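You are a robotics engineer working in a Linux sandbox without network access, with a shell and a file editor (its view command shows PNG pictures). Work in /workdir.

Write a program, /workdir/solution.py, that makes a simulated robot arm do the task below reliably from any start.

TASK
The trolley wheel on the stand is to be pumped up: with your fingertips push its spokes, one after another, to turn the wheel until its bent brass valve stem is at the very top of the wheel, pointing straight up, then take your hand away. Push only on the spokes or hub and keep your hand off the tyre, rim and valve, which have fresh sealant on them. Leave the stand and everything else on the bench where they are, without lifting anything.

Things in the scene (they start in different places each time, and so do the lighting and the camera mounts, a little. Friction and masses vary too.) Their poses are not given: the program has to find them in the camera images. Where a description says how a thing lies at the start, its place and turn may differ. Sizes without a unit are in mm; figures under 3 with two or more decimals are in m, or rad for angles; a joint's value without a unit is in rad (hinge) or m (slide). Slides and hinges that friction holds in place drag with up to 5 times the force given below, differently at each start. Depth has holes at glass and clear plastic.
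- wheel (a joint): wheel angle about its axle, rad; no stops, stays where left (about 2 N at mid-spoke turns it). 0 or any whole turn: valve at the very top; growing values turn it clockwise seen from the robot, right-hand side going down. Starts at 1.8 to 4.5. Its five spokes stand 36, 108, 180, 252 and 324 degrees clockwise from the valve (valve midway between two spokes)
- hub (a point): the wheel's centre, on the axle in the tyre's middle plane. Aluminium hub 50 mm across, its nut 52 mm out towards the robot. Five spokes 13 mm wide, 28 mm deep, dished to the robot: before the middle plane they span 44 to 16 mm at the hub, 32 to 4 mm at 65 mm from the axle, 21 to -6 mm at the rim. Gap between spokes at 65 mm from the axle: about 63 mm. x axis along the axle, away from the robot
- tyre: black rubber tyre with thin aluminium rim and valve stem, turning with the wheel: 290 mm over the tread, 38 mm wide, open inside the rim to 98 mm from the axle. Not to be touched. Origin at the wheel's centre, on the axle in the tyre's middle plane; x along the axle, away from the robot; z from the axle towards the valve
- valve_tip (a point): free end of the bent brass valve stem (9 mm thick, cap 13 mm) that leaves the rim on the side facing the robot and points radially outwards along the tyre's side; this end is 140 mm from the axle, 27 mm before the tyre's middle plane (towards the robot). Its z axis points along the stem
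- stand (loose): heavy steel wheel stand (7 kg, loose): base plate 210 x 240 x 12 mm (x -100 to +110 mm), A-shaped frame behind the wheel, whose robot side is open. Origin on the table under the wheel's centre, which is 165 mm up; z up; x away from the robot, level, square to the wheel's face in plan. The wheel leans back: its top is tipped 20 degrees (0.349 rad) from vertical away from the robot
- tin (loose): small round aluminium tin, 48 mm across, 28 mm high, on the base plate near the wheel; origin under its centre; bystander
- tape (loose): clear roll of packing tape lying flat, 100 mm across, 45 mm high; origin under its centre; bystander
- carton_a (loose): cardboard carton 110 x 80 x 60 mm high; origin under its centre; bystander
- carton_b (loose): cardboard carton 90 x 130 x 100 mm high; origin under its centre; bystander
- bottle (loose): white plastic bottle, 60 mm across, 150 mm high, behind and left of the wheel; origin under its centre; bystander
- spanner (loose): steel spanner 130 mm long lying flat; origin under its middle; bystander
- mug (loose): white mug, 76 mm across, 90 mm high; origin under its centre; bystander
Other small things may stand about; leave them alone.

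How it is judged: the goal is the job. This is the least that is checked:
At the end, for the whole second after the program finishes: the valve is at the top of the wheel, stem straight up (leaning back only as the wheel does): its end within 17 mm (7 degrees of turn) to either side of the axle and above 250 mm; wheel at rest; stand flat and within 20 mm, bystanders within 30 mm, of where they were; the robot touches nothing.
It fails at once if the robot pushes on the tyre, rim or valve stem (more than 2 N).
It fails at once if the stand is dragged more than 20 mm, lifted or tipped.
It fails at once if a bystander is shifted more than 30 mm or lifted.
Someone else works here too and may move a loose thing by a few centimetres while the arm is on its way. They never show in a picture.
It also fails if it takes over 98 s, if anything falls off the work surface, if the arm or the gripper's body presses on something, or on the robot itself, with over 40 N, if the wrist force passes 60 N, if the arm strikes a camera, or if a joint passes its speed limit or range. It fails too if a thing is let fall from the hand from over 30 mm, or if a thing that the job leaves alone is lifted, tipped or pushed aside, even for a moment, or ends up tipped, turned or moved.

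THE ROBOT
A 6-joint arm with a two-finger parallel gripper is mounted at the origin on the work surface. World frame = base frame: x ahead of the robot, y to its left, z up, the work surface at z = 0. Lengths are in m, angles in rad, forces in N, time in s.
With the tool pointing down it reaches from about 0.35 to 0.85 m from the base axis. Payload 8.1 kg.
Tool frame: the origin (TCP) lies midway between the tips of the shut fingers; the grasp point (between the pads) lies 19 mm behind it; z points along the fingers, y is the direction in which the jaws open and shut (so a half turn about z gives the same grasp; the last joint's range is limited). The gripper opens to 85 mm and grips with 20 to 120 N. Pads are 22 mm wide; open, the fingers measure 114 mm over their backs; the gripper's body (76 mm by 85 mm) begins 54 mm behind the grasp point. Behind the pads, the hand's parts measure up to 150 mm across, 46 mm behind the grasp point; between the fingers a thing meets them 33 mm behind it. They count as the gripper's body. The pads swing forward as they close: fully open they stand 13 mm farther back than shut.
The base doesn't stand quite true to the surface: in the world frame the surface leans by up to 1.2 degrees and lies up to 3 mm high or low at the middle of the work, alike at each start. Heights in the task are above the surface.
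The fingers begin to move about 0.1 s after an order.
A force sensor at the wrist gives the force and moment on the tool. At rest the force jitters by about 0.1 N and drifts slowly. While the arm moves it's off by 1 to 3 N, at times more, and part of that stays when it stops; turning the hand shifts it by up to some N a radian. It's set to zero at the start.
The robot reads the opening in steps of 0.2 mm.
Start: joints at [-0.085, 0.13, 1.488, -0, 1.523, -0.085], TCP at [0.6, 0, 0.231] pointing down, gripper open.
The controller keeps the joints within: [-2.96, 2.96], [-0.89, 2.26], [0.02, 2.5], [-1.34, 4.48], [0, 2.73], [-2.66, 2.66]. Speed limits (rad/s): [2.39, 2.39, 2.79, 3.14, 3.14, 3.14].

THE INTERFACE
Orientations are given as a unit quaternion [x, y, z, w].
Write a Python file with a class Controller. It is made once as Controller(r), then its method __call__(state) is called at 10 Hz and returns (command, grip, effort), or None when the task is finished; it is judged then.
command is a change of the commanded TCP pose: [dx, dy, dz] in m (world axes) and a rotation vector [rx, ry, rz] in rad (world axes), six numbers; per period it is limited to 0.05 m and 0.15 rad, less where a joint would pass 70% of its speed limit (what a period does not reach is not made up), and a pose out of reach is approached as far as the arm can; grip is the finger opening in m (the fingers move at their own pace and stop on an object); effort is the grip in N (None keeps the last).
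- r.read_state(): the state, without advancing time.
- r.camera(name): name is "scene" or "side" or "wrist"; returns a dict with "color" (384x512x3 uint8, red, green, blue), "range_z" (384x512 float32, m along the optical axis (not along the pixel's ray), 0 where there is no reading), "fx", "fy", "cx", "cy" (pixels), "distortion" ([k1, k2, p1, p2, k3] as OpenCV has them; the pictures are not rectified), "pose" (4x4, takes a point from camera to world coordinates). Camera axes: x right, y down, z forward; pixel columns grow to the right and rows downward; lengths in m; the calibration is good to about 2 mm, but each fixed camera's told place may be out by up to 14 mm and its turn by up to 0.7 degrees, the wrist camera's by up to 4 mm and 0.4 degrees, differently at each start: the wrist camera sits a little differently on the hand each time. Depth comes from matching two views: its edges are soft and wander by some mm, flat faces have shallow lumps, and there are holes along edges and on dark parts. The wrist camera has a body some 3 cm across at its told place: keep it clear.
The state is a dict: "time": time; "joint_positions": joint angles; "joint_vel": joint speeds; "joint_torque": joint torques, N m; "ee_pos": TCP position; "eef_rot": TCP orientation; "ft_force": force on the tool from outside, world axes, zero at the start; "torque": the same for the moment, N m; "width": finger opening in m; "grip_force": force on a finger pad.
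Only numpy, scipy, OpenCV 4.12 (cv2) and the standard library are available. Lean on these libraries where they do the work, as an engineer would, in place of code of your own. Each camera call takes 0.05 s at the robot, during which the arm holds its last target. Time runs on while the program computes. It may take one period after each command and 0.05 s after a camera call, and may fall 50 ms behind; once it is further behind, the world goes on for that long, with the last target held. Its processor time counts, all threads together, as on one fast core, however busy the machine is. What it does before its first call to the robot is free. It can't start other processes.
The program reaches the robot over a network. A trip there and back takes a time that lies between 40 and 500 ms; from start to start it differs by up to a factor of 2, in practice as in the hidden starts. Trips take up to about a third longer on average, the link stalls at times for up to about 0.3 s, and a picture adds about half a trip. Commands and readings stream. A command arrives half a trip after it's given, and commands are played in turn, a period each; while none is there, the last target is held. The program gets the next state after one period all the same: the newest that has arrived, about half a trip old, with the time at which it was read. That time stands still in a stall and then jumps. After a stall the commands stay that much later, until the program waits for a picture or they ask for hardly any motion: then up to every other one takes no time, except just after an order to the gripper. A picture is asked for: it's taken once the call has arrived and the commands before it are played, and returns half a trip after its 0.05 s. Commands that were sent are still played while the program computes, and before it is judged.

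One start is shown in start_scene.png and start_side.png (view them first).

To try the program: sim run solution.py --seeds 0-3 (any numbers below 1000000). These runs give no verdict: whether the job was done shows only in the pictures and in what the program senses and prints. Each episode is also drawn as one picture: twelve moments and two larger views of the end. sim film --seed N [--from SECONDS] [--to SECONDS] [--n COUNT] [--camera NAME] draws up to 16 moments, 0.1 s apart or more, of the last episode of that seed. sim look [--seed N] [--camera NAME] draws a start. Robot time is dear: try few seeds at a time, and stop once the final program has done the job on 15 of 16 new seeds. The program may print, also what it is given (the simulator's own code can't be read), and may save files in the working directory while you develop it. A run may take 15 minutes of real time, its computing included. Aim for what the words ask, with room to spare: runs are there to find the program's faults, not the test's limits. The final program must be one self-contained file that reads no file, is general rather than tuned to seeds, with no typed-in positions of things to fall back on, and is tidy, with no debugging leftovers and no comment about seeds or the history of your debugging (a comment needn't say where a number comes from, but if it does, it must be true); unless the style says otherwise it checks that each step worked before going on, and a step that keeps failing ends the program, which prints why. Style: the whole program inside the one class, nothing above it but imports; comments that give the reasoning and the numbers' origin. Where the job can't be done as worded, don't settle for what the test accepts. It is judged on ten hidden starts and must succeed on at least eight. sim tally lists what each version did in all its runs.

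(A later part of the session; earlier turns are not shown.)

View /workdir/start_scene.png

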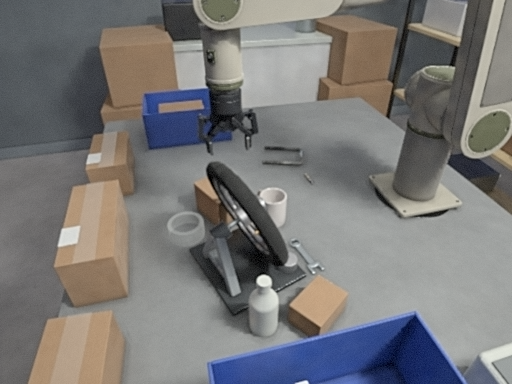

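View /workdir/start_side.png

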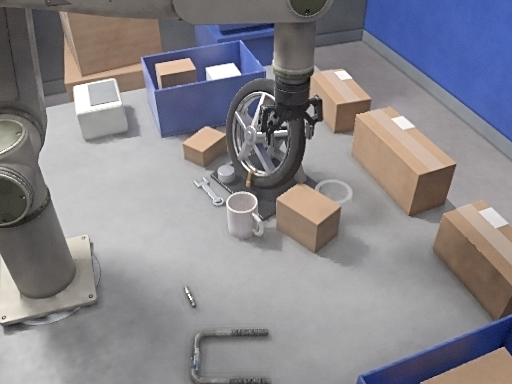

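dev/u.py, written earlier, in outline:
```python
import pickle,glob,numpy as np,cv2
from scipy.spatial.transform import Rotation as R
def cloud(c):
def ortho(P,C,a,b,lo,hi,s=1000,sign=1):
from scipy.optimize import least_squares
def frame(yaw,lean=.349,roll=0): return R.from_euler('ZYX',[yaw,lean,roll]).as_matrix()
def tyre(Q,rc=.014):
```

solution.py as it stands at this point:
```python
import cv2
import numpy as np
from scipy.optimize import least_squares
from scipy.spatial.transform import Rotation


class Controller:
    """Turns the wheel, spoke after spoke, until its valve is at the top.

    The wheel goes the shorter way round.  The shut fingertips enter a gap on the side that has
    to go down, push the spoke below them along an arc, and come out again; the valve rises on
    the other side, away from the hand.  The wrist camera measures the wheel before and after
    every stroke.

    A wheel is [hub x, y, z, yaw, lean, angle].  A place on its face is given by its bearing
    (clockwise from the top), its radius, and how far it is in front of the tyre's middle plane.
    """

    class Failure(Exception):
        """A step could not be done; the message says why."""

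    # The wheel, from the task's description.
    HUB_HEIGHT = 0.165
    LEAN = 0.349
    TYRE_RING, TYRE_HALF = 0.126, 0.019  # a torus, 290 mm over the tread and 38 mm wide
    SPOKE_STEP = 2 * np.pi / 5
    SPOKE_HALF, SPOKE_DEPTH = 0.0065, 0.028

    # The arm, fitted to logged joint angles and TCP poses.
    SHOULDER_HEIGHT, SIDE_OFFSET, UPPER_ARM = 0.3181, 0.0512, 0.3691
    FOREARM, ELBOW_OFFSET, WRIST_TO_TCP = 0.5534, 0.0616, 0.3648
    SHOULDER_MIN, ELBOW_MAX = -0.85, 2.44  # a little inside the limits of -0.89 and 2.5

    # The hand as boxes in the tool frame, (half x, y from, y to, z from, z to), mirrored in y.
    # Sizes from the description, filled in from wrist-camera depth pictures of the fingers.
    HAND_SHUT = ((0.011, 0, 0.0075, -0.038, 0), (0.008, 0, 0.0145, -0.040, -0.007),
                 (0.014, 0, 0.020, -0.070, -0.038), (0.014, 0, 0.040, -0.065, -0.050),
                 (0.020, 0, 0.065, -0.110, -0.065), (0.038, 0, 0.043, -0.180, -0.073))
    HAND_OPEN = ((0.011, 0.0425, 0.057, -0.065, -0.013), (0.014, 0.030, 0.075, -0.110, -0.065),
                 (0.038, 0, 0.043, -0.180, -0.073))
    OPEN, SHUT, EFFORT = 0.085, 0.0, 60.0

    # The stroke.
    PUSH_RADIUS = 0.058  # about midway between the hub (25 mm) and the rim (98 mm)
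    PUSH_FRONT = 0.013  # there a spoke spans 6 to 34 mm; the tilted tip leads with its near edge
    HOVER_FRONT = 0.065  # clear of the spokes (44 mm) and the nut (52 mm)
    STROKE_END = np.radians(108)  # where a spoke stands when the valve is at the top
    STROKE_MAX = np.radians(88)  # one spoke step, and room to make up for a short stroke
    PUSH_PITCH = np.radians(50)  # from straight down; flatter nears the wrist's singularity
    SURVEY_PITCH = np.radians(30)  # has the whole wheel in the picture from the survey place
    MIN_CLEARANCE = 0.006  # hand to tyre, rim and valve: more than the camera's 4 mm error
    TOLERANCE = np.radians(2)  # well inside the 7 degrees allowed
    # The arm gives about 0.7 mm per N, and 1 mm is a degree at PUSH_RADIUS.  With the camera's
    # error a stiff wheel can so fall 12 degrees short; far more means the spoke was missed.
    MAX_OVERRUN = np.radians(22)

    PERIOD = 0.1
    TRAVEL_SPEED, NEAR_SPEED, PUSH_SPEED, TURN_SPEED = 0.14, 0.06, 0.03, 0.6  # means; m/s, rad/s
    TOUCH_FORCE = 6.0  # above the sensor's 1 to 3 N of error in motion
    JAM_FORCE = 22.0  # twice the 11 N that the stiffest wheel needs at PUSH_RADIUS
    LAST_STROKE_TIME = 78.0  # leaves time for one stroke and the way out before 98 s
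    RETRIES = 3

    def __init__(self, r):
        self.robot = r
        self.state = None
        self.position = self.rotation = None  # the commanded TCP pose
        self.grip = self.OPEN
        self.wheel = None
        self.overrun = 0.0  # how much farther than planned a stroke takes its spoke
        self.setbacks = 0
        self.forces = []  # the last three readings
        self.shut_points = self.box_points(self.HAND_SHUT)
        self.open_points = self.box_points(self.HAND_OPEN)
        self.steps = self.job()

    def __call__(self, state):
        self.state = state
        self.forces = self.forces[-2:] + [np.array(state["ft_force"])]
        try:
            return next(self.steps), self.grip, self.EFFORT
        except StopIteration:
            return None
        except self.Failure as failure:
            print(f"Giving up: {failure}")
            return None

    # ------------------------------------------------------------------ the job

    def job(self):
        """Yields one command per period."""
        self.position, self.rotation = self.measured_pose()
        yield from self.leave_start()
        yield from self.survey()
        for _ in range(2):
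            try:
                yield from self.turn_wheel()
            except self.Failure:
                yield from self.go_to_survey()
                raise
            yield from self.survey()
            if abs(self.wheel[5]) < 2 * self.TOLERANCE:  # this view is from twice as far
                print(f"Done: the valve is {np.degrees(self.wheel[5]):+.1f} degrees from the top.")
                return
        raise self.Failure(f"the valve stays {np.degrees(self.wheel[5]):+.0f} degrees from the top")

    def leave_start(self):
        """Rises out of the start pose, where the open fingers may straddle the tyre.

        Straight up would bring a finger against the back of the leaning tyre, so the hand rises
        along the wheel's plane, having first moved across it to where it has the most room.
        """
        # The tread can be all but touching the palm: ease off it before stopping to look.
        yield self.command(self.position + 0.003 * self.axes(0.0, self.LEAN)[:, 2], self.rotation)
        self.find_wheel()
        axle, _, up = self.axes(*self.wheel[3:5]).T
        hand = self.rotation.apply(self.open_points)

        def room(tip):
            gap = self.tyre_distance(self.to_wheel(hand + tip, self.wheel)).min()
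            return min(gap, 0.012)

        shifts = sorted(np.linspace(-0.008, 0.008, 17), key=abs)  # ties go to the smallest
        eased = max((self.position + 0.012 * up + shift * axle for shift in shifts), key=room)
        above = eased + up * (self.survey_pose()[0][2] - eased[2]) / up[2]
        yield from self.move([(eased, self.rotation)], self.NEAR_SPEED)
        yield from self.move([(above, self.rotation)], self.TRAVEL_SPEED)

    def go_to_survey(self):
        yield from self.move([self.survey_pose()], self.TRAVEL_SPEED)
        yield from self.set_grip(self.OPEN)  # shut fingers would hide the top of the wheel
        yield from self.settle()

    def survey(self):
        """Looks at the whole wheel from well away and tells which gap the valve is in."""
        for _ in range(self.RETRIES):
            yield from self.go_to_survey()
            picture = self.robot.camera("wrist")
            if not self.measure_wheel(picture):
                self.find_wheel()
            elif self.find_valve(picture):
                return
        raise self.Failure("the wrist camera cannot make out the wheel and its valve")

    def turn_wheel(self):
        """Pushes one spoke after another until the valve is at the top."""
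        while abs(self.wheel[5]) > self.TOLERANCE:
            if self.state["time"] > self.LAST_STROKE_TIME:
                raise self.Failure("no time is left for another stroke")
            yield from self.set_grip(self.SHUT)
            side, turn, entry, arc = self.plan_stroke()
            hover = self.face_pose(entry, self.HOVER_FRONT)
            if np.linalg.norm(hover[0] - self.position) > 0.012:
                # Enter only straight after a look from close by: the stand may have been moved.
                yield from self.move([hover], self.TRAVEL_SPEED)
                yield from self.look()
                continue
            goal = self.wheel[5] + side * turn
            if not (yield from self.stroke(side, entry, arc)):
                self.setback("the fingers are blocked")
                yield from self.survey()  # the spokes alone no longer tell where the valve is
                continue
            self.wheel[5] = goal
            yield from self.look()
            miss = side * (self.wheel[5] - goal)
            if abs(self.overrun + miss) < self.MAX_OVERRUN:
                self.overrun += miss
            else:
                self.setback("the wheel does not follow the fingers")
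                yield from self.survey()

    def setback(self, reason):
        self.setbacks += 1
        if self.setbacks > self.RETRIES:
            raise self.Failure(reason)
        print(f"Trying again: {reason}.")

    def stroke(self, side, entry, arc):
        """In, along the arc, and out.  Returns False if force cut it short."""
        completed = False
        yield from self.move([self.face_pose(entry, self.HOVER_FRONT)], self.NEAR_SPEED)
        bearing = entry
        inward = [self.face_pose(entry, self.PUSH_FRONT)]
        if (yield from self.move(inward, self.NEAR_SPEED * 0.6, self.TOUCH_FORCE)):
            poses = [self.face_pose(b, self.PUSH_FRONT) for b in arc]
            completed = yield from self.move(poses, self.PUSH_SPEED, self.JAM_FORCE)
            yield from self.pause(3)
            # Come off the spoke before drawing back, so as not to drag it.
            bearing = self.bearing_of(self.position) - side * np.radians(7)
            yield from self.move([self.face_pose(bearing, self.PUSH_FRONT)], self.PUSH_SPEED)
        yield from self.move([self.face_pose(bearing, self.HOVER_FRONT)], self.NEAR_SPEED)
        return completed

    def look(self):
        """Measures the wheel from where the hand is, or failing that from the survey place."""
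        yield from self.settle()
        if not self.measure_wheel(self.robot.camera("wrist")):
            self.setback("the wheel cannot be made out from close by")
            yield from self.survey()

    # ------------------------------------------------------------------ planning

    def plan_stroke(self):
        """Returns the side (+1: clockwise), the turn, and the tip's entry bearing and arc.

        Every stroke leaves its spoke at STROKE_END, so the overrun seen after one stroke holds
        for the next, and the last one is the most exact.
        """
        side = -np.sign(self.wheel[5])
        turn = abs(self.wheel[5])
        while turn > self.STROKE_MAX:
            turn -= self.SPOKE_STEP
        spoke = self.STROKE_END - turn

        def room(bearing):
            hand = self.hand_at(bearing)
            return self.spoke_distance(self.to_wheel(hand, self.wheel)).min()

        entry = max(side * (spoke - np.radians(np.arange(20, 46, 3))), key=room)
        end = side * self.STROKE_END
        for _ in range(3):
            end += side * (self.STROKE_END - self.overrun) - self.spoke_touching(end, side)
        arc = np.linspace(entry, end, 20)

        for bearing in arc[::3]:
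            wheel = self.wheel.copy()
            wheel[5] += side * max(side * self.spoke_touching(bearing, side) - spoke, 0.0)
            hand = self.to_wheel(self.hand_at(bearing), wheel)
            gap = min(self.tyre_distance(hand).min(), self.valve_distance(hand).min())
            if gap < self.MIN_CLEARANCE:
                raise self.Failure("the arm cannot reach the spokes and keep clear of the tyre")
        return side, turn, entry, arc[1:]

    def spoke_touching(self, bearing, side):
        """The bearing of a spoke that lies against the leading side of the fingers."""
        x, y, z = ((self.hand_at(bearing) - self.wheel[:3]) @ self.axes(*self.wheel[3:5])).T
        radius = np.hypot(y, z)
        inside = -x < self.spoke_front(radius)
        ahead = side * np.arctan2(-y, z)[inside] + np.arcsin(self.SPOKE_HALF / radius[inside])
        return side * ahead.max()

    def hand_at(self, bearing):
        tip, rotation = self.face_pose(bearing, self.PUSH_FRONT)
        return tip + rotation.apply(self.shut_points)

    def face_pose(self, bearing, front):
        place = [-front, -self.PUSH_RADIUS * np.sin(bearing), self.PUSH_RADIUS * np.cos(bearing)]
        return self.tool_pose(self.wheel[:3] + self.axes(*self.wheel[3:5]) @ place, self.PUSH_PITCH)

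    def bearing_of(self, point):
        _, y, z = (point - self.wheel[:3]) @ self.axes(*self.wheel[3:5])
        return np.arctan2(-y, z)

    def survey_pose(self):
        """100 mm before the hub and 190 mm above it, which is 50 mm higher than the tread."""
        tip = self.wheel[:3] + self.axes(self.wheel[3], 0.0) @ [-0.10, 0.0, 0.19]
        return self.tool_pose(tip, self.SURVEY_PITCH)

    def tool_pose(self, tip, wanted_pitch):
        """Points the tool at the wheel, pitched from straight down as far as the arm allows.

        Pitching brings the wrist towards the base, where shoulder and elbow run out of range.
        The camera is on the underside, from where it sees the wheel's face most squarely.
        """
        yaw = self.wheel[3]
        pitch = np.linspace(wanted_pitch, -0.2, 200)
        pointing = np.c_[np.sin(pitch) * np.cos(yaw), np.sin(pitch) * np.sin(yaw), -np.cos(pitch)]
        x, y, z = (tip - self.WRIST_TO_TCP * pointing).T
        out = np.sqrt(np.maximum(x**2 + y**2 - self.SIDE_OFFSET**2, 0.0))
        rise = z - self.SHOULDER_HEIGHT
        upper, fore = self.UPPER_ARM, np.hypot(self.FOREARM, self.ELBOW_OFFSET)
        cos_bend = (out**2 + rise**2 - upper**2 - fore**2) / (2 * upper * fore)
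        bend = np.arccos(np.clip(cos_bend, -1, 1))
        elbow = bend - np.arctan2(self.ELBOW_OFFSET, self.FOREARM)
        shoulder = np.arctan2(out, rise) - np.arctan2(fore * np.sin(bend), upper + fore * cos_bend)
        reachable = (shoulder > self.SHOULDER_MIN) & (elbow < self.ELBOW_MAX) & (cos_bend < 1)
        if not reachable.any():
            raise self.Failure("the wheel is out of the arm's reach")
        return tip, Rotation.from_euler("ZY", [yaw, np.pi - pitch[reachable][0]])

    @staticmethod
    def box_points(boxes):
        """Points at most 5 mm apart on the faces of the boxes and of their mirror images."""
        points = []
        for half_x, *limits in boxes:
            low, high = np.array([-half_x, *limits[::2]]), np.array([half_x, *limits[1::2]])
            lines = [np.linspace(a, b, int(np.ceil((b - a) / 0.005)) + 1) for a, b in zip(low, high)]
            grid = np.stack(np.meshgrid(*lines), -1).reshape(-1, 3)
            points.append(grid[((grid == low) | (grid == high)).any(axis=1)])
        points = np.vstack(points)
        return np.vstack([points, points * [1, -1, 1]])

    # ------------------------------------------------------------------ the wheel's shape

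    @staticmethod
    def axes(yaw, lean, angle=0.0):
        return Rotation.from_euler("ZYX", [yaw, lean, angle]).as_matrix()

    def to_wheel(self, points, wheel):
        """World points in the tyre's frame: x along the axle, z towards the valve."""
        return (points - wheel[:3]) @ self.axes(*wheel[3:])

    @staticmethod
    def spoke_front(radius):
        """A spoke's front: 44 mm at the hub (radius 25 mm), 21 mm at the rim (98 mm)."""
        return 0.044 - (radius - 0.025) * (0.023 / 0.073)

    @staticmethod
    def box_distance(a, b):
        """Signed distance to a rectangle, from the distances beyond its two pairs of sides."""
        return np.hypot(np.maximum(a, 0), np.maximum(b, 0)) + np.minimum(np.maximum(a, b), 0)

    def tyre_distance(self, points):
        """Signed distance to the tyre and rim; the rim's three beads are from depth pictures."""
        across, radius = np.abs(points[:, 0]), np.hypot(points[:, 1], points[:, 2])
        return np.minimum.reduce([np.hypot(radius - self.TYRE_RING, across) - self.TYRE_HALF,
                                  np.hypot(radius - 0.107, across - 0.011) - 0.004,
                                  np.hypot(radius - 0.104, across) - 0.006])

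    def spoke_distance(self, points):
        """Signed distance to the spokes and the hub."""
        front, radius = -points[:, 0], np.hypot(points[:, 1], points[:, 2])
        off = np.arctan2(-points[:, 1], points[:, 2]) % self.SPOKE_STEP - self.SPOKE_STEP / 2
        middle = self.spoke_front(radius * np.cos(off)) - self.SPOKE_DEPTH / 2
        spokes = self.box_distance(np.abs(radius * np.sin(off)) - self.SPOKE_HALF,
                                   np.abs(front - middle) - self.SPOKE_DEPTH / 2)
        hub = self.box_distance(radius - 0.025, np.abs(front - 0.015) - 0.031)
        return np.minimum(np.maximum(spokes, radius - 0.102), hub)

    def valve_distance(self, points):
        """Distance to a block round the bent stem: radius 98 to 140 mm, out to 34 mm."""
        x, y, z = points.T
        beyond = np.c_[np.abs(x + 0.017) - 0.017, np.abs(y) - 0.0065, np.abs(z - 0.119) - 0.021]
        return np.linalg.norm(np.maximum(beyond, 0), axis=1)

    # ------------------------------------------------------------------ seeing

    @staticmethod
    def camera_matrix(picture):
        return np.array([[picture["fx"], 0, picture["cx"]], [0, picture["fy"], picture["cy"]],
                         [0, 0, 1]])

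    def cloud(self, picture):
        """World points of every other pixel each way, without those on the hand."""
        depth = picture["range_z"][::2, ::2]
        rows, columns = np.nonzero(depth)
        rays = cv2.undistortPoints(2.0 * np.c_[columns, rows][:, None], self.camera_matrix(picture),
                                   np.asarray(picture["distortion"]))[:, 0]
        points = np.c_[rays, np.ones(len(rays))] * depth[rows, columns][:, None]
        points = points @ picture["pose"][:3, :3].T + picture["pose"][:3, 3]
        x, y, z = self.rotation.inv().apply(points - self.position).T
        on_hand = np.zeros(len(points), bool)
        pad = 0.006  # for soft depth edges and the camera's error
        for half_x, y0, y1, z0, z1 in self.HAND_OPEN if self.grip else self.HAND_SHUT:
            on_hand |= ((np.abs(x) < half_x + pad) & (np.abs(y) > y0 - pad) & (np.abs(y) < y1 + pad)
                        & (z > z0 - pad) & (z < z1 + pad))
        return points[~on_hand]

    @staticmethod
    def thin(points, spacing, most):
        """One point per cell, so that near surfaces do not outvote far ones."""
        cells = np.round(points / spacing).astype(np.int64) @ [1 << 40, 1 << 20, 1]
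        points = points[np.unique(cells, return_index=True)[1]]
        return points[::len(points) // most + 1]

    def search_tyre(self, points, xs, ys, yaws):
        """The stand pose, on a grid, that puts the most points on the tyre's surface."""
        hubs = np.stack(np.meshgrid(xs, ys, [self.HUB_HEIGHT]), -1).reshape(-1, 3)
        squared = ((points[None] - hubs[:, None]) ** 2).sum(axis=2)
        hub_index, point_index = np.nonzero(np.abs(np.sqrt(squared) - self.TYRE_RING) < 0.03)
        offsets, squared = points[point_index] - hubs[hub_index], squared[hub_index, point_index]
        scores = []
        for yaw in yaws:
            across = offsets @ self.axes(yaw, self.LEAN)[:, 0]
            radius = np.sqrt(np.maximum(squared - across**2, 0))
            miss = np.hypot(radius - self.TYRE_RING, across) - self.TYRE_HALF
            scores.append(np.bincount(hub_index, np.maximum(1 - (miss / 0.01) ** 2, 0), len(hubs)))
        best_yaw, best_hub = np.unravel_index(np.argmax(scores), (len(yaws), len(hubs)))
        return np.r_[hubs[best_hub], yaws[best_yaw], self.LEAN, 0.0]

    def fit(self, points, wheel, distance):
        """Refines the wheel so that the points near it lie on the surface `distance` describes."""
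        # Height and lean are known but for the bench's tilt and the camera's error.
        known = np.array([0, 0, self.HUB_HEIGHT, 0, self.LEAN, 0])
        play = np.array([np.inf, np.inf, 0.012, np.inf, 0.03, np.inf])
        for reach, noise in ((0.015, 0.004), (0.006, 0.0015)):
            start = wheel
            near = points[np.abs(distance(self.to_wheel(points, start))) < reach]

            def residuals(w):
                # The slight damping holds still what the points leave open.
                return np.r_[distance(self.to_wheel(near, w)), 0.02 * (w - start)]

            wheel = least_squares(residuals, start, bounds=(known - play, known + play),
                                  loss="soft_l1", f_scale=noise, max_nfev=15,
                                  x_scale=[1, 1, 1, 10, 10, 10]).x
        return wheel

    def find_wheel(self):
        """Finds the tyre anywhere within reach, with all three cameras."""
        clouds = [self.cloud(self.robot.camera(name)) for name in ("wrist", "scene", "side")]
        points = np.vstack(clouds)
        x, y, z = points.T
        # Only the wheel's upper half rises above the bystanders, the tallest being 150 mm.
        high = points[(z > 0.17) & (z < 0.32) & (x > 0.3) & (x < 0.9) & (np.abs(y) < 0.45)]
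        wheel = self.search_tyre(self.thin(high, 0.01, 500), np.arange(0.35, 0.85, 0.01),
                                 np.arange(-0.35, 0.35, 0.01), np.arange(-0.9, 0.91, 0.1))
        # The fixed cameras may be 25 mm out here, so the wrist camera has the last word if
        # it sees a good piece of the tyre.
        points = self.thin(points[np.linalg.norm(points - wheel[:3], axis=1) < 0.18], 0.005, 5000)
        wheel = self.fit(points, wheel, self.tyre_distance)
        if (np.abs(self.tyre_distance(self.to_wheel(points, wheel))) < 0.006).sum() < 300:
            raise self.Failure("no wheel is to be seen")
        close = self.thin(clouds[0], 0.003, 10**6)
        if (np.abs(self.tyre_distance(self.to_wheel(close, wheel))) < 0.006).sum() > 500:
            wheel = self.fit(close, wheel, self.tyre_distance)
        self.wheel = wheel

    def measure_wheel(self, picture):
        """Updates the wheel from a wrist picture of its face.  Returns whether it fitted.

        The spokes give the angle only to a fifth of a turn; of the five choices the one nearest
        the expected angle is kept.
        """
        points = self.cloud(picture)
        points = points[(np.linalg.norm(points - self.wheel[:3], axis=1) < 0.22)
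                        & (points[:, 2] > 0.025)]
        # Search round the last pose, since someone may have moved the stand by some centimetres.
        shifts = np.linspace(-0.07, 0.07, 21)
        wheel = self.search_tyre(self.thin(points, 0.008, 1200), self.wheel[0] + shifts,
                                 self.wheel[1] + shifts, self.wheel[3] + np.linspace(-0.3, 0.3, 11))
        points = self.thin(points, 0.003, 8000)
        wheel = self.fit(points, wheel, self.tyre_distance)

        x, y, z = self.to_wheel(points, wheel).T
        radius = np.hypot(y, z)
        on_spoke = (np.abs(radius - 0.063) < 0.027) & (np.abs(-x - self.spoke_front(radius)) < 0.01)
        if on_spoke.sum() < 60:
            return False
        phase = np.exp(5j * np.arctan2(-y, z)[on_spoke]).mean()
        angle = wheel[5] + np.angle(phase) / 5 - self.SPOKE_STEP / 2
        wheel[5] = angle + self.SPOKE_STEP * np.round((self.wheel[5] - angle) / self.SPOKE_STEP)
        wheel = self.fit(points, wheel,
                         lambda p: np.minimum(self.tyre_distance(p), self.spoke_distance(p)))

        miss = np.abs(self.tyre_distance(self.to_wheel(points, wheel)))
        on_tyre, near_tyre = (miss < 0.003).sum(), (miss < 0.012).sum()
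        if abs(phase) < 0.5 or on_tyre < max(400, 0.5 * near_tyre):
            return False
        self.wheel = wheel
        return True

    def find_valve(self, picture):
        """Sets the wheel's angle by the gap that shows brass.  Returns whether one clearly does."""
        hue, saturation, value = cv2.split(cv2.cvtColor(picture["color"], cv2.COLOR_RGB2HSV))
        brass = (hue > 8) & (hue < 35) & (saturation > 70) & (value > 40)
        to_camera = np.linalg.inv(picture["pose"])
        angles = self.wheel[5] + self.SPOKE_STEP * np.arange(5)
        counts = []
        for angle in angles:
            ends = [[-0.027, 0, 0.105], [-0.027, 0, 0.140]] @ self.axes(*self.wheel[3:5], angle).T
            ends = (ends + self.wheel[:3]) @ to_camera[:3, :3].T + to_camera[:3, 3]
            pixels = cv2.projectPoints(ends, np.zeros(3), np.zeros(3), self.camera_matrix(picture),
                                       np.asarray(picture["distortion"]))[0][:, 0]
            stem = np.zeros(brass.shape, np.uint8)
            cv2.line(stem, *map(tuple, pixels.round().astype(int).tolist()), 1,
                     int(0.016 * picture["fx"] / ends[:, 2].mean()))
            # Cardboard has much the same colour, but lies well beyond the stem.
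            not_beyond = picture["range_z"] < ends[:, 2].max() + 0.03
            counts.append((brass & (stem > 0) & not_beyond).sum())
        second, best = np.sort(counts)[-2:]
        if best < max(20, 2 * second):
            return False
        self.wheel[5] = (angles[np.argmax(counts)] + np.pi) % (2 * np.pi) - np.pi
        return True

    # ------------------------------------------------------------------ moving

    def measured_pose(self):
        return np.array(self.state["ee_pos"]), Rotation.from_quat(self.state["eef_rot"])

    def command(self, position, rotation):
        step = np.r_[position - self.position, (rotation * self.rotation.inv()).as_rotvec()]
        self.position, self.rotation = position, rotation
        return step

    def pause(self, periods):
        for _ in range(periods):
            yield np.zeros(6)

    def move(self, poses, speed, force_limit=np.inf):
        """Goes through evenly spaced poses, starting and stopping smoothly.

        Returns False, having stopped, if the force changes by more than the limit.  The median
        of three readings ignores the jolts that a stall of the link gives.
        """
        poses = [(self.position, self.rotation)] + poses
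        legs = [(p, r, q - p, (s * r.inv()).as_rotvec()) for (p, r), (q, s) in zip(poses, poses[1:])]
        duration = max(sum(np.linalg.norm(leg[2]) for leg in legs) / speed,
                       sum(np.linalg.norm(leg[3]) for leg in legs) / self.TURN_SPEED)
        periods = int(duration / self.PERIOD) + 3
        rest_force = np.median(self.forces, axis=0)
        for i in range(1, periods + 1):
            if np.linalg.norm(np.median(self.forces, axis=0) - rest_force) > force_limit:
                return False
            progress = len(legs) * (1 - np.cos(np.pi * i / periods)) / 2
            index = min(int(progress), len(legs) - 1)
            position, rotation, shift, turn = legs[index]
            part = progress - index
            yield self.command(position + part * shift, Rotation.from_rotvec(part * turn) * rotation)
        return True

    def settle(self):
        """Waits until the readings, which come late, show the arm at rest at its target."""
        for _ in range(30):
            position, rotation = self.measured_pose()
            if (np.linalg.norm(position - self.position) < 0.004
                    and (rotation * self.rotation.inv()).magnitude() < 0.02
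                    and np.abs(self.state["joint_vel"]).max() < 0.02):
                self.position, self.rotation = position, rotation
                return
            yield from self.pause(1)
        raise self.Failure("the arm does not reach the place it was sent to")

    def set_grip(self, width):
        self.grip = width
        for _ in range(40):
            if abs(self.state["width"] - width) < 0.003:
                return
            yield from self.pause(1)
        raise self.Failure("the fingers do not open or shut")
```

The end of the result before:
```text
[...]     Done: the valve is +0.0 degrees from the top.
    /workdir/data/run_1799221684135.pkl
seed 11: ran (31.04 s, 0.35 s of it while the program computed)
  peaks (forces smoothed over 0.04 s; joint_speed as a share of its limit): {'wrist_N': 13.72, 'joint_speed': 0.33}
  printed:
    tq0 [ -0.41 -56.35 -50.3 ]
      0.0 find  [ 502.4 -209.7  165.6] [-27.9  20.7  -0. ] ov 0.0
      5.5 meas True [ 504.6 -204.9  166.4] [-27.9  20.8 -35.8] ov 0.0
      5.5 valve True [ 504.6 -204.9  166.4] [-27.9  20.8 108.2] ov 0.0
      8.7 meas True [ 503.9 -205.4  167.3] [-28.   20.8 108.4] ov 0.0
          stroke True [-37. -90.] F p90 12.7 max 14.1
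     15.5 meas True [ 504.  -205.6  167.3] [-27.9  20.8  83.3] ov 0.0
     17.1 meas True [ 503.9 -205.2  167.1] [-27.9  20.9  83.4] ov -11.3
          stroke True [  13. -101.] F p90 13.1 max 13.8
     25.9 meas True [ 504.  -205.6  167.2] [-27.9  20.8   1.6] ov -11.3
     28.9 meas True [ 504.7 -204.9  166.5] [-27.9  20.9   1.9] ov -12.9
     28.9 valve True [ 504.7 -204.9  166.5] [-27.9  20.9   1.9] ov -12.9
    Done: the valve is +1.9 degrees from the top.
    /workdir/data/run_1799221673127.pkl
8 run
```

```bash
cd /workdir; cat > dev/clr.py <<'E'
import sys;sys.path.insert(0,'.')
from u import *
from solution import Controller
c=Controller(None);ims=[]
cam=np.array([[.0755+dx,dy+.009,-.144+dz] for dx in(-.02,.02) for dy in(-.02,.02) for dz in(-.02,.02)])
for f in sorted(glob.glob('data/run_*.pkl')):
    log,pics,side=pickle.load(open(f,'rb'))
    w=pics[1][3].copy();w0=np.mean([p[3] for p in pics],0);tv=[p[1]['time'] for p in pics[1:]]
    L=[];T=[];V=[];F=[];Cm=[];J=[]
    for s,p,t in log:
        Rr=R.from_quat(s['eef_rot']);h=s['ee_pos']+Rr.apply(c.open_points if s['width']>.04 else c.shut_points)
        d=c.tyre_distance(c.to_wheel(h,w0)).min();J.append(s['joint_positions'])
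        Cm.append(c.tyre_distance(c.to_wheel(s['ee_pos']+Rr.apply(cam),w0)).min())
        if s['time']<3.2:L.append(d);F.append(np.r_[np.linalg.norm(s['ft_force']),s['grip_force']])
        else:
            T.append(d);i=np.clip(np.searchsorted(tv,s['time']),1,len(tv)-1)
            for j in(i,i+1):V.append(c.valve_distance(c.to_wheel(h,pics[j][3] if j<len(pics) else w)).min())
    J=np.array(J)
    print(f[-10:],'start %.1f leave-min %.1f'%(L[0]*1e3,min(L[2:])*1e3),'F',np.max(F[:9],0).round(1),'gripF',np.max(F[2:],0)[1].round(1),'tyre %.1f valve %.1f cam %.0f'%(min(T)*1e3,min(V)*1e3,min(Cm)*1e3),'j2 %.2f j3 %.2f j5 %.2f j6 %.2f'%(J[:,1].min(),J[:,2].max(),J[:,4].min(),abs(J[:,5]).max()))
    ims.append(cv2.resize(np.hstack([pics[0][0]['color'],pics[-1][0]['color']])[...,::-1],None,fx=.55,fy=.55,interpolation=cv2.INTER_AREA))
cv2.imwrite('pics/a.png',np.vstack([np.hstack(ims[i:i+3]) for i in range(0,12,3)]))
E
python3 dev/clr.py
```

View /workdir/pics/a.png

```text
371523.pkl start 3.9 leave-min 6.6 F [1.1 0. ] gripF 0.0 tyre 23.7 valve 8.1 cam 76 j2 -0.88 j3 2.44 j5 0.96 j6 1.95
386624.pkl start -1.7 leave-min 1.5 F [3.7 1.2] gripF 0.0 tyre 26.9 valve 17.6 cam 67 j2 -0.85 j3 2.44 j5 0.62 j6 1.21
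390904.pkl start -1.3 leave-min 2.8 F [1.3 0. ] gripF 0.0 tyre 26.1 valve 17.6 cam 68 j2 -0.86 j3 2.44 j5 0.57 j6 2.02
391020.pkl start -2.0 leave-min 1.8 F [1.2 0. ] gripF 0.0 tyre 25.8 valve 17.5 cam 47 j2 -0.88 j3 2.44 j5 0.75 j6 2.38
563538.pkl start 21.4 leave-min 19.5 F [1.1 0. ] gripF 0.0 tyre 26.7 valve 17.8 cam 107 j2 -0.38 j3 2.16 j5 0.56 j6 1.07
571758.pkl start 33.9 leave-min 29.8 F [0.9 0. ] gripF 0.0 tyre 27.0 valve 17.5 cam 131 j2 -0.55 j3 2.34 j5 0.33 j6 1.56
588507.pkl start 1.5 leave-min 3.0 F [1.5 0. ] gripF 0.0 tyre 26.8 valve 17.7 cam 92 j2 -0.85 j3 2.44 j5 0.54 j6 1.32
601795.pkl start 47.0 leave-min 46.0 F [0.7 0. ] gripF 0.0 tyre 27.7 valve 17.2 cam 134 j2 -0.47 j3 2.31 j5 0.32 j6 2.65
633288.pkl start 57.5 leave-min 59.7 F [1.6 0. ] gripF 0.0 tyre 26.8 valve 17.7 cam 73 j2 -0.86 j3 2.44 j5 0.60 j6 2.46
647572.pkl start 49.9 leave-min 48.3 F [2.9 0. ] gripF 0.0 tyre 26.7 valve 18.6 cam 117 j2 -0.47 j3 2.31 j5 0.29 j6 1.79
673127.pkl start 85.0 leave-min 86.4 F [0.7 0. ] gripF 0.0 tyre 26.0 valve 15.4 cam 134 j2 -0.88 j3 2.44 j5 0.66 j6 1.62
684135.pkl start 40.4 leave-min 41.3 F [1.8 0. ] gripF 0.0 tyre 25.6 valve 16.5 cam 138 j2 -0.88 j3 2.44 j5 0.62 j6 1.79
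```

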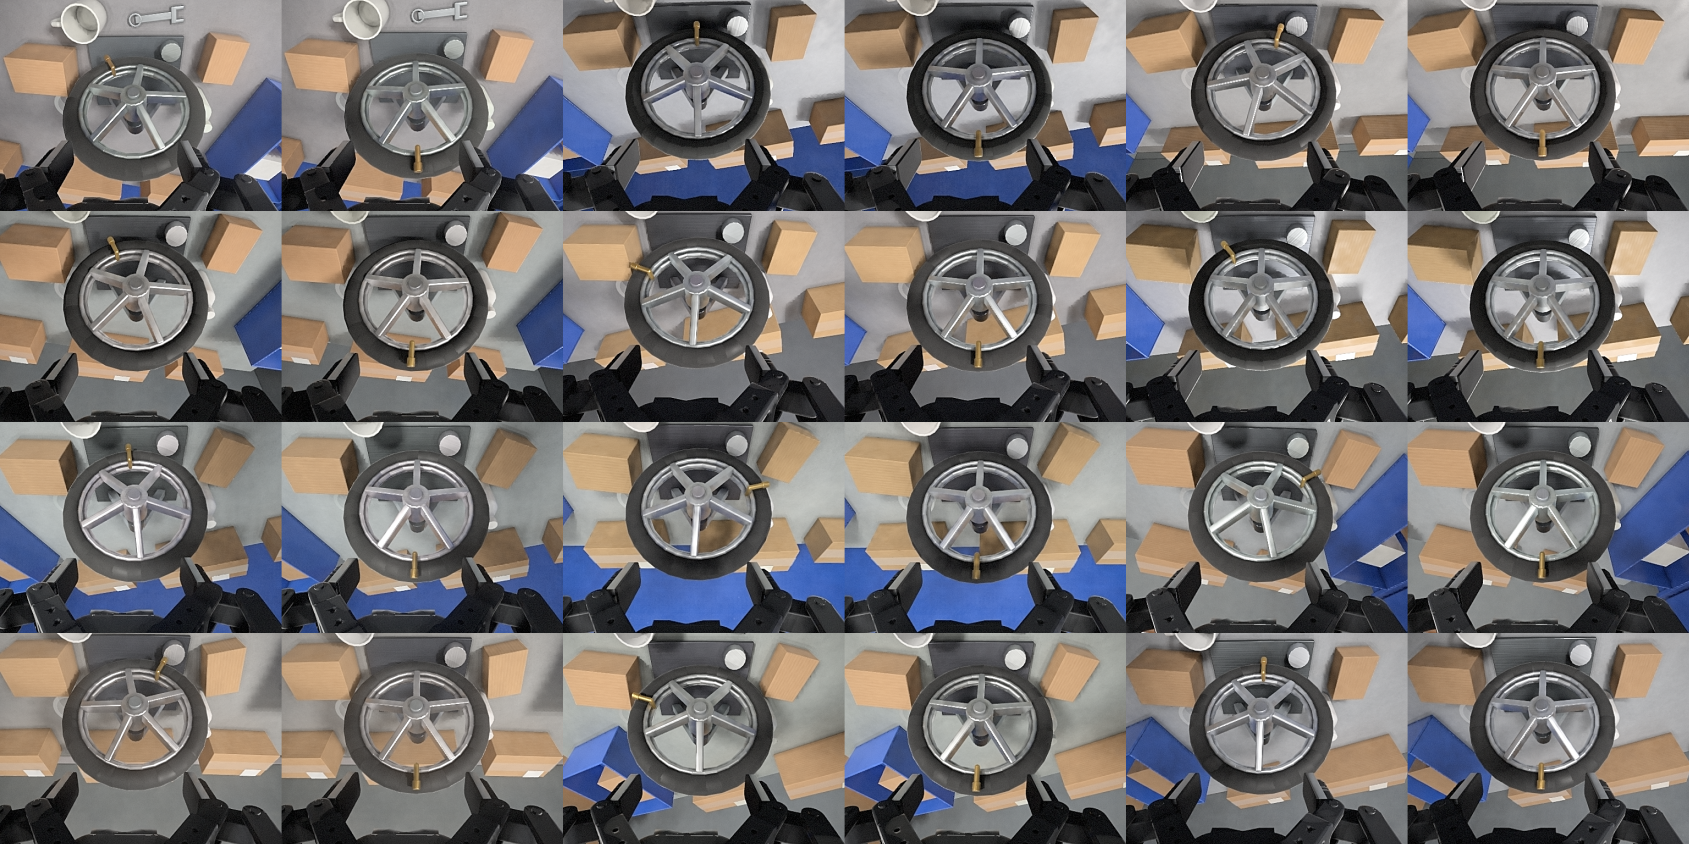

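```bash
cd /workdir; python3 - <<'E'
s=open('solution.py').read()
a=s.index("    def tool_pose");b=s.index("    @staticmethod\n    def box_points")
s=s[:a]+'''    def tool_pose(self, tip, wanted_pitch):
        """Points the tool at the wheel, pitched from straight down as far as the joints allow.

        Pitching brings the wrist towards the base, where shoulder and elbow run out of range.
        The camera is on the underside, from where it sees the wheel's face most squarely.
        """
        pitch = np.linspace(wanted_pitch, -0.2, 200)
        tools = Rotation.from_euler("ZY", np.c_[np.full_like(pitch, self.wheel[3]), np.pi - pitch])
        joints = self.joints_for(tip, tools)
        allowed = ((joints > self.JOINT_MIN) & (joints < self.JOINT_MAX)).all(axis=1)
        if not allowed.any():
            raise self.Failure("the wheel is out of the arm's reach")
        return tip, tools[int(allowed.argmax())]

    def joints_for(self, tip, tools):
        """Inverse kinematics, elbow up: one row of joint angles per tool rotation."""
        x, y, z = (tip - tools.apply([0, 0, self.WRIST_TO_TCP])).T
        out = np.sqrt(np.maximum(x**2 + y**2 - self.SIDE_OFFSET**2, 0.0))
        rise = z - self.SHOULDER_HEIGHT
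        upper, fore = self.UPPER_ARM, np.hypot(self.FOREARM, self.ELBOW_OFFSET)
        bend = np.arccos(np.clip((out**2 + rise**2 - upper**2 - fore**2) / (2 * upper * fore), -1, 1))
        base = np.arctan2(y, x) - np.arctan2(self.SIDE_OFFSET, out)
        shoulder = np.arctan2(out, rise) - np.arctan2(fore * np.sin(bend), upper + fore * np.cos(bend))
        elbow = bend - np.arctan2(self.ELBOW_OFFSET, self.FOREARM)
        forearm = Rotation.from_euler("ZY", np.c_[base, shoulder + elbow])
        wrist = forearm.inv() * tools * Rotation.from_euler("z", -np.pi / 2)
        return np.c_[base, shoulder, elbow, wrist.as_euler("ZYZ")]

'''+s[b:]
s=s.replace('''    SHOULDER_MIN, ELBOW_MAX = -0.85, 2.44  # a little inside the limits of -0.89 and 2.5
''','''    # Inside the controller's limits, since the way between two poses bulges a little; the fifth
    # joint also stays well away from 0, where the wrist is singular.
    JOINT_MIN = (-2.8, -0.82, 0.2, -1.15, 0.45, -2.45)
    JOINT_MAX = (2.8, 2.1, 2.42, 1.15, 2.6, 2.45)
''')
s=s.replace('''    PUSH_PITCH = np.radians(50)  # from straight down; flatter nears the wrist's singularity''','''    PUSH_PITCH = np.radians(45)  # from straight down; 25 degrees steeper than the axle''')
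s=s.replace('''    JAM_FORCE = 22.0  # twice the 11 N that the stiffest wheel needs at PUSH_RADIUS''','''    JAM_FORCE = 24.0  # the stiffest wheel takes 11 N at PUSH_RADIUS, 14 N with the fingers' rubbing''')
a=s.index("    def settle");b=s.index("    def set_grip")
s=s[:a]+'''    def settle(self):
        """Waits until the readings, which come late, show the arm at rest at its target."""
        target = self.position, self.rotation
        for _ in range(self.RETRIES):
            for _ in range(25):
                position, rotation = self.measured_pose()
                if (np.linalg.norm(position - self.position) < 0.004
                        and (rotation * self.rotation.inv()).magnitude() < 0.02
                        and np.abs(self.state["joint_vel"]).max() < 0.02):
                    self.position, self.rotation = position, rotation
                    return
                yield from self.pause(1)
            # Motion lost at a joint's limit is not made up, so ask again for what is missing.
            self.position, self.rotation = self.measured_pose()
            yield from self.move([target], self.NEAR_SPEED, self.TOUCH_FORCE)
        raise self.Failure("the arm does not reach the place it was sent to")

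'''+s[b:]
open('solution.py','w').write(s)
E
cat > dev/sweep.py <<'E'
import sys;sys.path.insert(0,'.')
from u import *
from solution import Controller
from scipy.spatial.transform import Slerp
c=Controller(None)
log,pics,_=pickle.load(open(sorted(glob.glob('data/run_*.pkl'))[0],'rb'))
print('ik err',max(abs(c.joints_for(s['ee_pos'],R.from_quat([s['eef_rot']]))[0]-s['joint_positions']).max() for s,_,_ in log))
R0=R.from_quat(log[0][0]['eef_rot'])
for r in(.44,.48,.55,.63,.75):
  lo=np.full(6,9.);hi=-lo;cl=1;sp=0;fails=0
  for az in(-.45,0,.45):
   for dy in(-.45,0,.45):
    for a in(-1.5,-.05,.7,1.5):
     c.wheel=np.array([r*np.cos(az),r*np.sin(az),.165,np.clip(az+dy,-.6,.6),.365,a])
     try:side,turn,entry,arc=c.plan_stroke()
     except c.Failure as e:print(r,az,dy,a,e);continue
     fp=c.face_pose;H,P=c.HOVER_FRONT,c.PUSH_FRONT
     w=[(np.array([.645,0,.355]),R0),c.survey_pose(),fp(entry,H),fp(entry,P)]+[fp(b,P) for b in arc[::2]]+[fp(arc[-1],H),fp(entry,H),fp(arc[-1],H),c.survey_pose()]
     for i,((p,q),(p2,q2)) in enumerate(zip(w,w[1:])):
      t=np.linspace(0,1,8);Rs=Slerp([0,1],R.concatenate([q,q2]))(t);Ps=p+t[:,None]*(p2-p)
      J=c.joints_for(Ps,Rs);lo=np.minimum(lo,J.min(0));hi=np.maximum(hi,J.max(0))
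      for k in range(0,8,2):cl=min(cl,c.tyre_distance(c.to_wheel(Ps[k]+Rs[k].apply(c.open_points if i==0 else c.shut_points),c.wheel)).min())
  print(r,lo.round(2),hi.round(2),'clear %.1f'%(cl*1e3))
src=open('solution.py').read().replace("        second, best =","        print(counts)\n        second, best =");ns={};exec(src,ns);c=ns['Controller'](None)
for f in sorted(glob.glob('data/run_*.pkl')):
    log,pics,_=pickle.load(open(f,'rb'))
    for p in(pics[0],pics[-1]):c.wheel=p[3].copy();c.find_valve(p[0])
E
python3 dev/sweep.py | sed 's/np.int64//g'; python3 dev/off.py | head -9
```

```text
ik err 1.4432899320127035e-15
0.44 -0.45 0.45 -1.5 the arm cannot reach the spokes and keep clear of the tyre
0.44 -0.45 0.45 -0.05 the arm cannot reach the spokes and keep clear of the tyre
0.44 0 0.45 -1.5 the arm cannot reach the spokes and keep clear of the tyre
0.44 0 0.45 -0.05 the arm cannot reach the spokes and keep clear of the tyre
0.44 [-0.93 -0.87  1.14 -0.54  1.04 -2.45] [ 0.87  0.24  2.42  0.38  1.77 -0.08] clear 13.5
0.48 [-0.93 -0.85  1.14 -0.73  0.91 -2.45] [ 0.92  0.24  2.42  0.43  1.76 -0.08] clear 7.6
0.55 [-0.91 -0.86  1.14 -0.77  0.64 -2.45] [ 0.89  0.24  2.42  0.58  1.76 -0.08] clear 12.0
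0.63 [-0.88 -0.69  1.14 -0.78  0.47 -2.45] [ 0.8   0.24  2.42  0.59  1.76 -0.08] clear 16.3
0.75 [-0.79 -0.28  1.14 -0.76  0.45 -2.45] [ 0.72  0.27  2.12  0.62  1.76 -0.08] clear 21.1
[(0), (0), (239), (0), (0)]
[(592), (0), (0), (0), (0)]
[(30), (1), (283), (0), (1)]
[(547), (0), (0), (0), (0)]
[(35), (3), (0), (352), (0)]
[(641), (0), (0), (0), (0)]
[(29), (0), (302), (0), (0)]
[(615), (0), (0), (0), (0)]
[(3), (14), (498), (0), (3)]
[(605), (0), (0), (0), (7)]
[(0), (0), (326), (0), (0)]
[(543), (0), (0), (0), (0)]
[(13), (2), (295), (2), (7)]
[(477), (0), (0), (0), (0)]
[(4), (6), (11), (0), (422)]
[(532), (3), (0), (0), (23)]
[(12), (0), (0), (365), (0)]
[(585), (0), (0), (0), (0)]
[(21), (0), (0), (336), (0)]
[(628), (0), (0), (0), (12)]
[(0), (0), (374), (0), (5)]
[(596), (0), (0), (0), (0)]
[(0), (0), (2), (327), (0)]
[(620), (0), (0), (0), (0)]
(0.42, 0, 0) tyre 11.5 valve 13.3 spoke@entry 0.2 pitch 20-22 [-13.      92.4835] 0.10
(0.44, 0, 0) tyre 16.2 valve 17.7 spoke@entry 0.8 pitch 23-25 [-13.      91.9682] 0.06
(0.46, 0, 0) tyre 18.7 valve 21.7 spoke@entry 2.0 pitch 27-29 [-13.      91.4824] 0.10
(0.47, 0.125, 0.32) tyre 21.8 valve 21.1 spoke@entry 3.3 pitch 30-35 [-13.      90.9269] 0.10
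(0.47, 0, 0.4) tyre 10.7 valve 12.6 spoke@entry 0.2 pitch 19-34 [-13.      92.5653] 0.10
(0.5, 0, 0) tyre 24.1 valve 22.1 spoke@entry 3.7 pitch 33-37 [-13.      90.8312] 0.10
(0.55, 0, 0) tyre 26.3 valve 31.0 spoke@entry 6.8 pitch 40-45 [-13.      90.0534] 0.07
(0.68, 0, -0.37) tyre 26.5 valve 35.0 spoke@entry 8.0 pitch 45-45 [-13.      89.6047] 0.07
(0.75, 0.1, 0.4) tyre 26.0 valve 28.4 spoke@entry 6.0 pitch 38-45 [-13.      90.1904] 0.06
```

```bash
cd /workdir; sed -i 's/0.45, -2.45)/0.45, -2.58)/; s/2.6, 2.45)/2.6, 2.58)/' solution.py; python3 dev/sweep.py | head -7 | cut -c1-150; sed -n 1,205p solution.py
```

```bash
cd /workdir; sim run solution.py --seeds 100-107
```

```text
ik err 1.4432899320127035e-15
0.44 [-0.98 -0.87  1.14 -0.54  1.04 -2.58] [ 0.87  0.24  2.42  0.47  1.77 -0.08] clear 13.5
0.48 [-1.03 -0.85  1.14 -0.73  0.91 -2.58] [ 0.92  0.24  2.42  0.54  1.76 -0.08] clear 18.3
0.55 [-1.   -0.86  1.14 -0.77  0.64 -2.58] [ 0.89  0.24  2.42  0.62  1.76 -0.08] clear 21.2
0.63 [-0.9  -0.69  1.14 -0.78  0.47 -2.58] [ 0.8   0.24  2.42  0.66  1.76 -0.08] clear 22.9
0.75 [-0.82 -0.28  1.14 -0.76  0.45 -2.58] [ 0.72  0.24  2.12  0.62  1.76 -0.08] clear 25.2
[np.int64(0), np.int64(0), np.int64(239), np.int64(0), np.int64(0)]
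import cv2
import numpy as np
from scipy.optimize import least_squares
from scipy.spatial.transform import Rotation


class Controller:
    """Turns the wheel, spoke after spoke, until its valve is at the top.

    The wheel goes the shorter way round.  The shut fingertips enter a gap on the side that has
    to go down, push the spoke below them along an arc, and come out again; the valve rises on
    the other side, away from the hand.  The wrist camera measures the wheel before and after
    every stroke.

    A wheel is [hub x, y, z, yaw, lean, angle].  A place on its face is given by its bearing
    (clockwise from the top), its radius, and how far it is in front of the tyre's middle plane.
    """

    class Failure(Exception):
        """A step could not be done; the message says why."""

    # The wheel, from the task's description.
    HUB_HEIGHT = 0.165
    LEAN = 0.349
    TYRE_RING, TYRE_HALF = 0.126, 0.019  # a torus, 290 mm over the tread and 38 mm wide
    SPOKE_STEP = 2 * np.pi / 5
    SPOKE_HALF, SPOKE_DEPTH = 0.0065, 0.028

    # The arm, fitted to logged joint angles and TCP poses.
    SHOULDER_HEIGHT, SIDE_OFFSET, UPPER_ARM = 0.3181, 0.0512, 0.3691
    FOREARM, ELBOW_OFFSET, WRIST_TO_TCP = 0.5534, 0.0616, 0.3648
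    # Inside the controller's limits, since the way between two poses bulges a little; the fifth
    # joint also stays well away from 0, where the wrist is singular.
    JOINT_MIN = (-2.8, -0.82, 0.2, -1.15, 0.45, -2.58)
    JOINT_MAX = (2.8, 2.1, 2.42, 1.15, 2.6, 2.58)

    # The hand as boxes in the tool frame, (half x, y from, y to, z from, z to), mirrored in y.
    # Sizes from the description, filled in from wrist-camera depth pictures of the fingers.
    HAND_SHUT = ((0.011, 0, 0.0075, -0.038, 0), (0.008, 0, 0.0145, -0.040, -0.007),
                 (0.014, 0, 0.020, -0.070, -0.038), (0.014, 0, 0.040, -0.065, -0.050),
                 (0.020, 0, 0.065, -0.110, -0.065), (0.038, 0, 0.043, -0.180, -0.073))
    HAND_OPEN = ((0.011, 0.0425, 0.057, -0.065, -0.013), (0.014, 0.030, 0.075, -0.110, -0.065),
                 (0.038, 0, 0.043, -0.180, -0.073))
    OPEN, SHUT, EFFORT = 0.085, 0.0, 60.0

    # The stroke.
    PUSH_RADIUS = 0.058  # about midway between the hub (25 mm) and the rim (98 mm)
    PUSH_FRONT = 0.013  # there a spoke spans 6 to 34 mm; the tilted tip leads with its near edge
    HOVER_FRONT = 0.065  # clear of the spokes (44 mm) and the nut (52 mm)
    STROKE_END = np.radians(108)  # where a spoke stands when the valve is at the top
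    STROKE_MAX = np.radians(88)  # one spoke step, and room to make up for a short stroke
    PUSH_PITCH = np.radians(45)  # from straight down; 25 degrees steeper than the axle
    SURVEY_PITCH = np.radians(30)  # has the whole wheel in the picture from the survey place
    MIN_CLEARANCE = 0.006  # hand to tyre, rim and valve: more than the camera's 4 mm error
    TOLERANCE = np.radians(2)  # well inside the 7 degrees allowed
    # The arm gives about 0.7 mm per N, and 1 mm is a degree at PUSH_RADIUS.  With the camera's
    # error a stiff wheel can so fall 12 degrees short; far more means the spoke was missed.
    MAX_OVERRUN = np.radians(22)

    PERIOD = 0.1
    TRAVEL_SPEED, NEAR_SPEED, PUSH_SPEED, TURN_SPEED = 0.14, 0.06, 0.03, 0.6  # means; m/s, rad/s
    TOUCH_FORCE = 6.0  # above the sensor's 1 to 3 N of error in motion
    JAM_FORCE = 24.0  # the stiffest wheel takes 11 N at PUSH_RADIUS, 14 N with the fingers' rubbing
    LAST_STROKE_TIME = 78.0  # leaves time for one stroke and the way out before 98 s
    RETRIES = 3

    def __init__(self, r):
        self.robot = r
        self.state = None
        self.position = self.rotation = None  # the commanded TCP pose
        self.grip = self.OPEN
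        self.wheel = None
        self.overrun = 0.0  # how much farther than planned a stroke takes its spoke
        self.setbacks = 0
        self.forces = []  # the last three readings
        self.shut_points = self.box_points(self.HAND_SHUT)
        self.open_points = self.box_points(self.HAND_OPEN)
        self.steps = self.job()

    def __call__(self, state):
        self.state = state
        self.forces = self.forces[-2:] + [np.array(state["ft_force"])]
        try:
            return next(self.steps), self.grip, self.EFFORT
        except StopIteration:
            return None
        except self.Failure as failure:
            print(f"Giving up: {failure}")
            return None

    # ------------------------------------------------------------------ the job

    def job(self):
        """Yields one command per period."""
        self.position, self.rotation = self.measured_pose()
        yield from self.leave_start()
        yield from self.survey()
        for _ in range(2):
            try:
                yield from self.turn_wheel()
            except self.Failure:
                yield from self.go_to_survey()
                raise
            yield from self.survey()
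            if abs(self.wheel[5]) < 2 * self.TOLERANCE:  # this view is from twice as far
                print(f"Done: the valve is {np.degrees(self.wheel[5]):+.1f} degrees from the top.")
                return
        raise self.Failure(f"the valve stays {np.degrees(self.wheel[5]):+.0f} degrees from the top")

    def leave_start(self):
        """Rises out of the start pose, where the open fingers may straddle the tyre.

        Straight up would bring a finger against the back of the leaning tyre, so the hand rises
        along the wheel's plane, having first moved across it to where it has the most room.
        """
        # The tread can be all but touching the palm: ease off it before stopping to look.
        yield self.command(self.position + 0.003 * self.axes(0.0, self.LEAN)[:, 2], self.rotation)
        self.find_wheel()
        axle, _, up = self.axes(*self.wheel[3:5]).T
        hand = self.rotation.apply(self.open_points)

        def room(tip):
            gap = self.tyre_distance(self.to_wheel(hand + tip, self.wheel)).min()
            return min(gap, 0.012)

        shifts = sorted(np.linspace(-0.008, 0.008, 17), key=abs)  # ties go to the smallest
        eased = max((self.position + 0.012 * up + shift * axle for shift in shifts), key=room)
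        above = eased + up * (self.survey_pose()[0][2] - eased[2]) / up[2]
        yield from self.move([(eased, self.rotation)], self.NEAR_SPEED)
        yield from self.move([(above, self.rotation)], self.TRAVEL_SPEED)

    def go_to_survey(self):
        yield from self.move([self.survey_pose()], self.TRAVEL_SPEED)
        yield from self.set_grip(self.OPEN)  # shut fingers would hide the top of the wheel
        yield from self.settle()

    def survey(self):
        """Looks at the whole wheel from well away and tells which gap the valve is in."""
        for _ in range(self.RETRIES):
            yield from self.go_to_survey()
            picture = self.robot.camera("wrist")
            if not self.measure_wheel(picture):
                self.find_wheel()
            elif self.find_valve(picture):
                return
        raise self.Failure("the wrist camera cannot make out the wheel and its valve")

    def turn_wheel(self):
        """Pushes one spoke after another until the valve is at the top."""
        while abs(self.wheel[5]) > self.TOLERANCE:
            if self.state["time"] > self.LAST_STROKE_TIME:
                raise self.Failure("no time is left for another stroke")
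            yield from self.set_grip(self.SHUT)
            side, turn, entry, arc = self.plan_stroke()
            hover = self.face_pose(entry, self.HOVER_FRONT)
            if np.linalg.norm(hover[0] - self.position) > 0.012:
                # Enter only straight after a look from close by: the stand may have been moved.
                yield from self.move([hover], self.TRAVEL_SPEED)
                yield from self.look()
                continue
            goal = self.wheel[5] + side * turn
            if not (yield from self.stroke(side, entry, arc)):
                self.setback("the fingers are blocked")
                yield from self.survey()  # the spokes alone no longer tell where the valve is
                continue
            self.wheel[5] = goal
            yield from self.look()
            miss = side * (self.wheel[5] - goal)
            if abs(self.overrun + miss) < self.MAX_OVERRUN:
                self.overrun += miss
            else:
                self.setback("the wheel does not follow the fingers")
                yield from self.survey()

    def setback(self, reason):
        self.setbacks += 1
        if self.setbacks > self.RETRIES:
            raise self.Failure(reason)
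        print(f"Trying again: {reason}.")

    def stroke(self, side, entry, arc):
        """In, along the arc, and out.  Returns False if force cut it short."""
        completed = False
        yield from self.move([self.face_pose(entry, self.HOVER_FRONT)], self.NEAR_SPEED)
        bearing = entry
        inward = [self.face_pose(entry, self.PUSH_FRONT)]
        if (yield from self.move(inward, self.NEAR_SPEED * 0.6, self.TOUCH_FORCE)):
            poses = [self.face_pose(b, self.PUSH_FRONT) for b in arc]
            completed = yield from self.move(poses, self.PUSH_SPEED, self.JAM_FORCE)
            yield from self.pause(3)
            # Come off the spoke before drawing back, so as not to drag it.
            bearing = self.bearing_of(self.position) - side * np.radians(7)
            yield from self.move([self.face_pose(bearing, self.PUSH_FRONT)], self.PUSH_SPEED)
        yield from self.move([self.face_pose(bearing, self.HOVER_FRONT)], self.NEAR_SPEED)
        return completed

    def look(self):
        """Measures the wheel from where the hand is, or failing that from the survey place."""
        yield from self.settle()
        if not self.measure_wheel(self.robot.camera("wrist")):
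            self.setback("the wheel cannot be made out from close by")
            yield from self.survey()

    # ------------------------------------------------------------------ planning
```

```text
seed 100: ran (29.74 s, 0.33 s of it while the program computed)
  peaks (forces smoothed over 0.04 s; joint_speed as a share of its limit): {'wrist_N': 12.75, 'joint_speed': 0.23}
  printed:
    Done: the valve is +1.7 degrees from the top.
seed 101: ran (38.69 s, 0.81 s of it while the program computed)
  peaks (forces smoothed over 0.04 s; joint_speed as a share of its limit): {'wrist_N': 13.97, 'joint_speed': 0.29}
  printed:
    Done: the valve is +0.9 degrees from the top.
seed 102: ran (32.42 s, 0.42 s of it while the program computed)
  peaks (forces smoothed over 0.04 s; joint_speed as a share of its limit): {'wrist_N': 14.84, 'joint_speed': 0.23}
  printed:
    Done: the valve is -1.4 degrees from the top.
seed 103: ran (31.86 s, 0.45 s of it while the program computed)
  peaks (forces smoothed over 0.04 s; joint_speed as a share of its limit): {'wrist_N': 17.96, 'joint_speed': 0.38}
  printed:
    Done: the valve is -2.1 degrees from the top.
seed 104: ran (39.59 s, 0.9 s of it while the program computed)
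  peaks (forces smoothed over 0.04 s; joint_speed as a share of its limit): {'wrist_N': 13.75, 'joint_speed': 0.19}
  printed:
    Done: the valve is -0.4 degrees from the top.
seed 105: ran (38.94 s, 1.07 s of it while the program computed)
  peaks (forces smoothed over 0.04 s; joint_speed as a share of its limit): {'wrist_N': 14.93, 'joint_speed': 0.24}
  printed:
    Done: the valve is +0.4 degrees from the top.
seed 106: ran (29.8 s, 0.68 s of it while the program computed)
  peaks (forces smoothed over 0.04 s; joint_speed as a share of its limit): {'wrist_N': 7.51, 'joint_speed': 0.35}
  printed:
    Done: the valve is +1.6 degrees from the top.
seed 107: ran (38.92 s, 0.61 s of it while the program computed)
  peaks (forces smoothed over 0.04 s; joint_speed as a share of its limit): {'wrist_N': 9.17, 'joint_speed': 0.29}
  printed:
    Done: the valve is -1.2 degrees from the top.
seed 100 drawn, picture: /workdir/pics/film_27_100.png
seed 101 drawn, picture: /workdir/pics/film_27_101.png
seed 102 drawn, picture: /workdir/pics/film_27_102.png
seed 103 drawn, picture: /workdir/pics/film_27_103.png
seed 104 drawn, picture: /workdir/pics/film_27_104.png
seed 105 drawn, picture: /workdir/pics/film_27_105.png
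seed 106 drawn, picture: /workdir/pics/film_27_106.png
seed 107 drawn, picture: /workdir/pics/film_27_107.png
8 run
```

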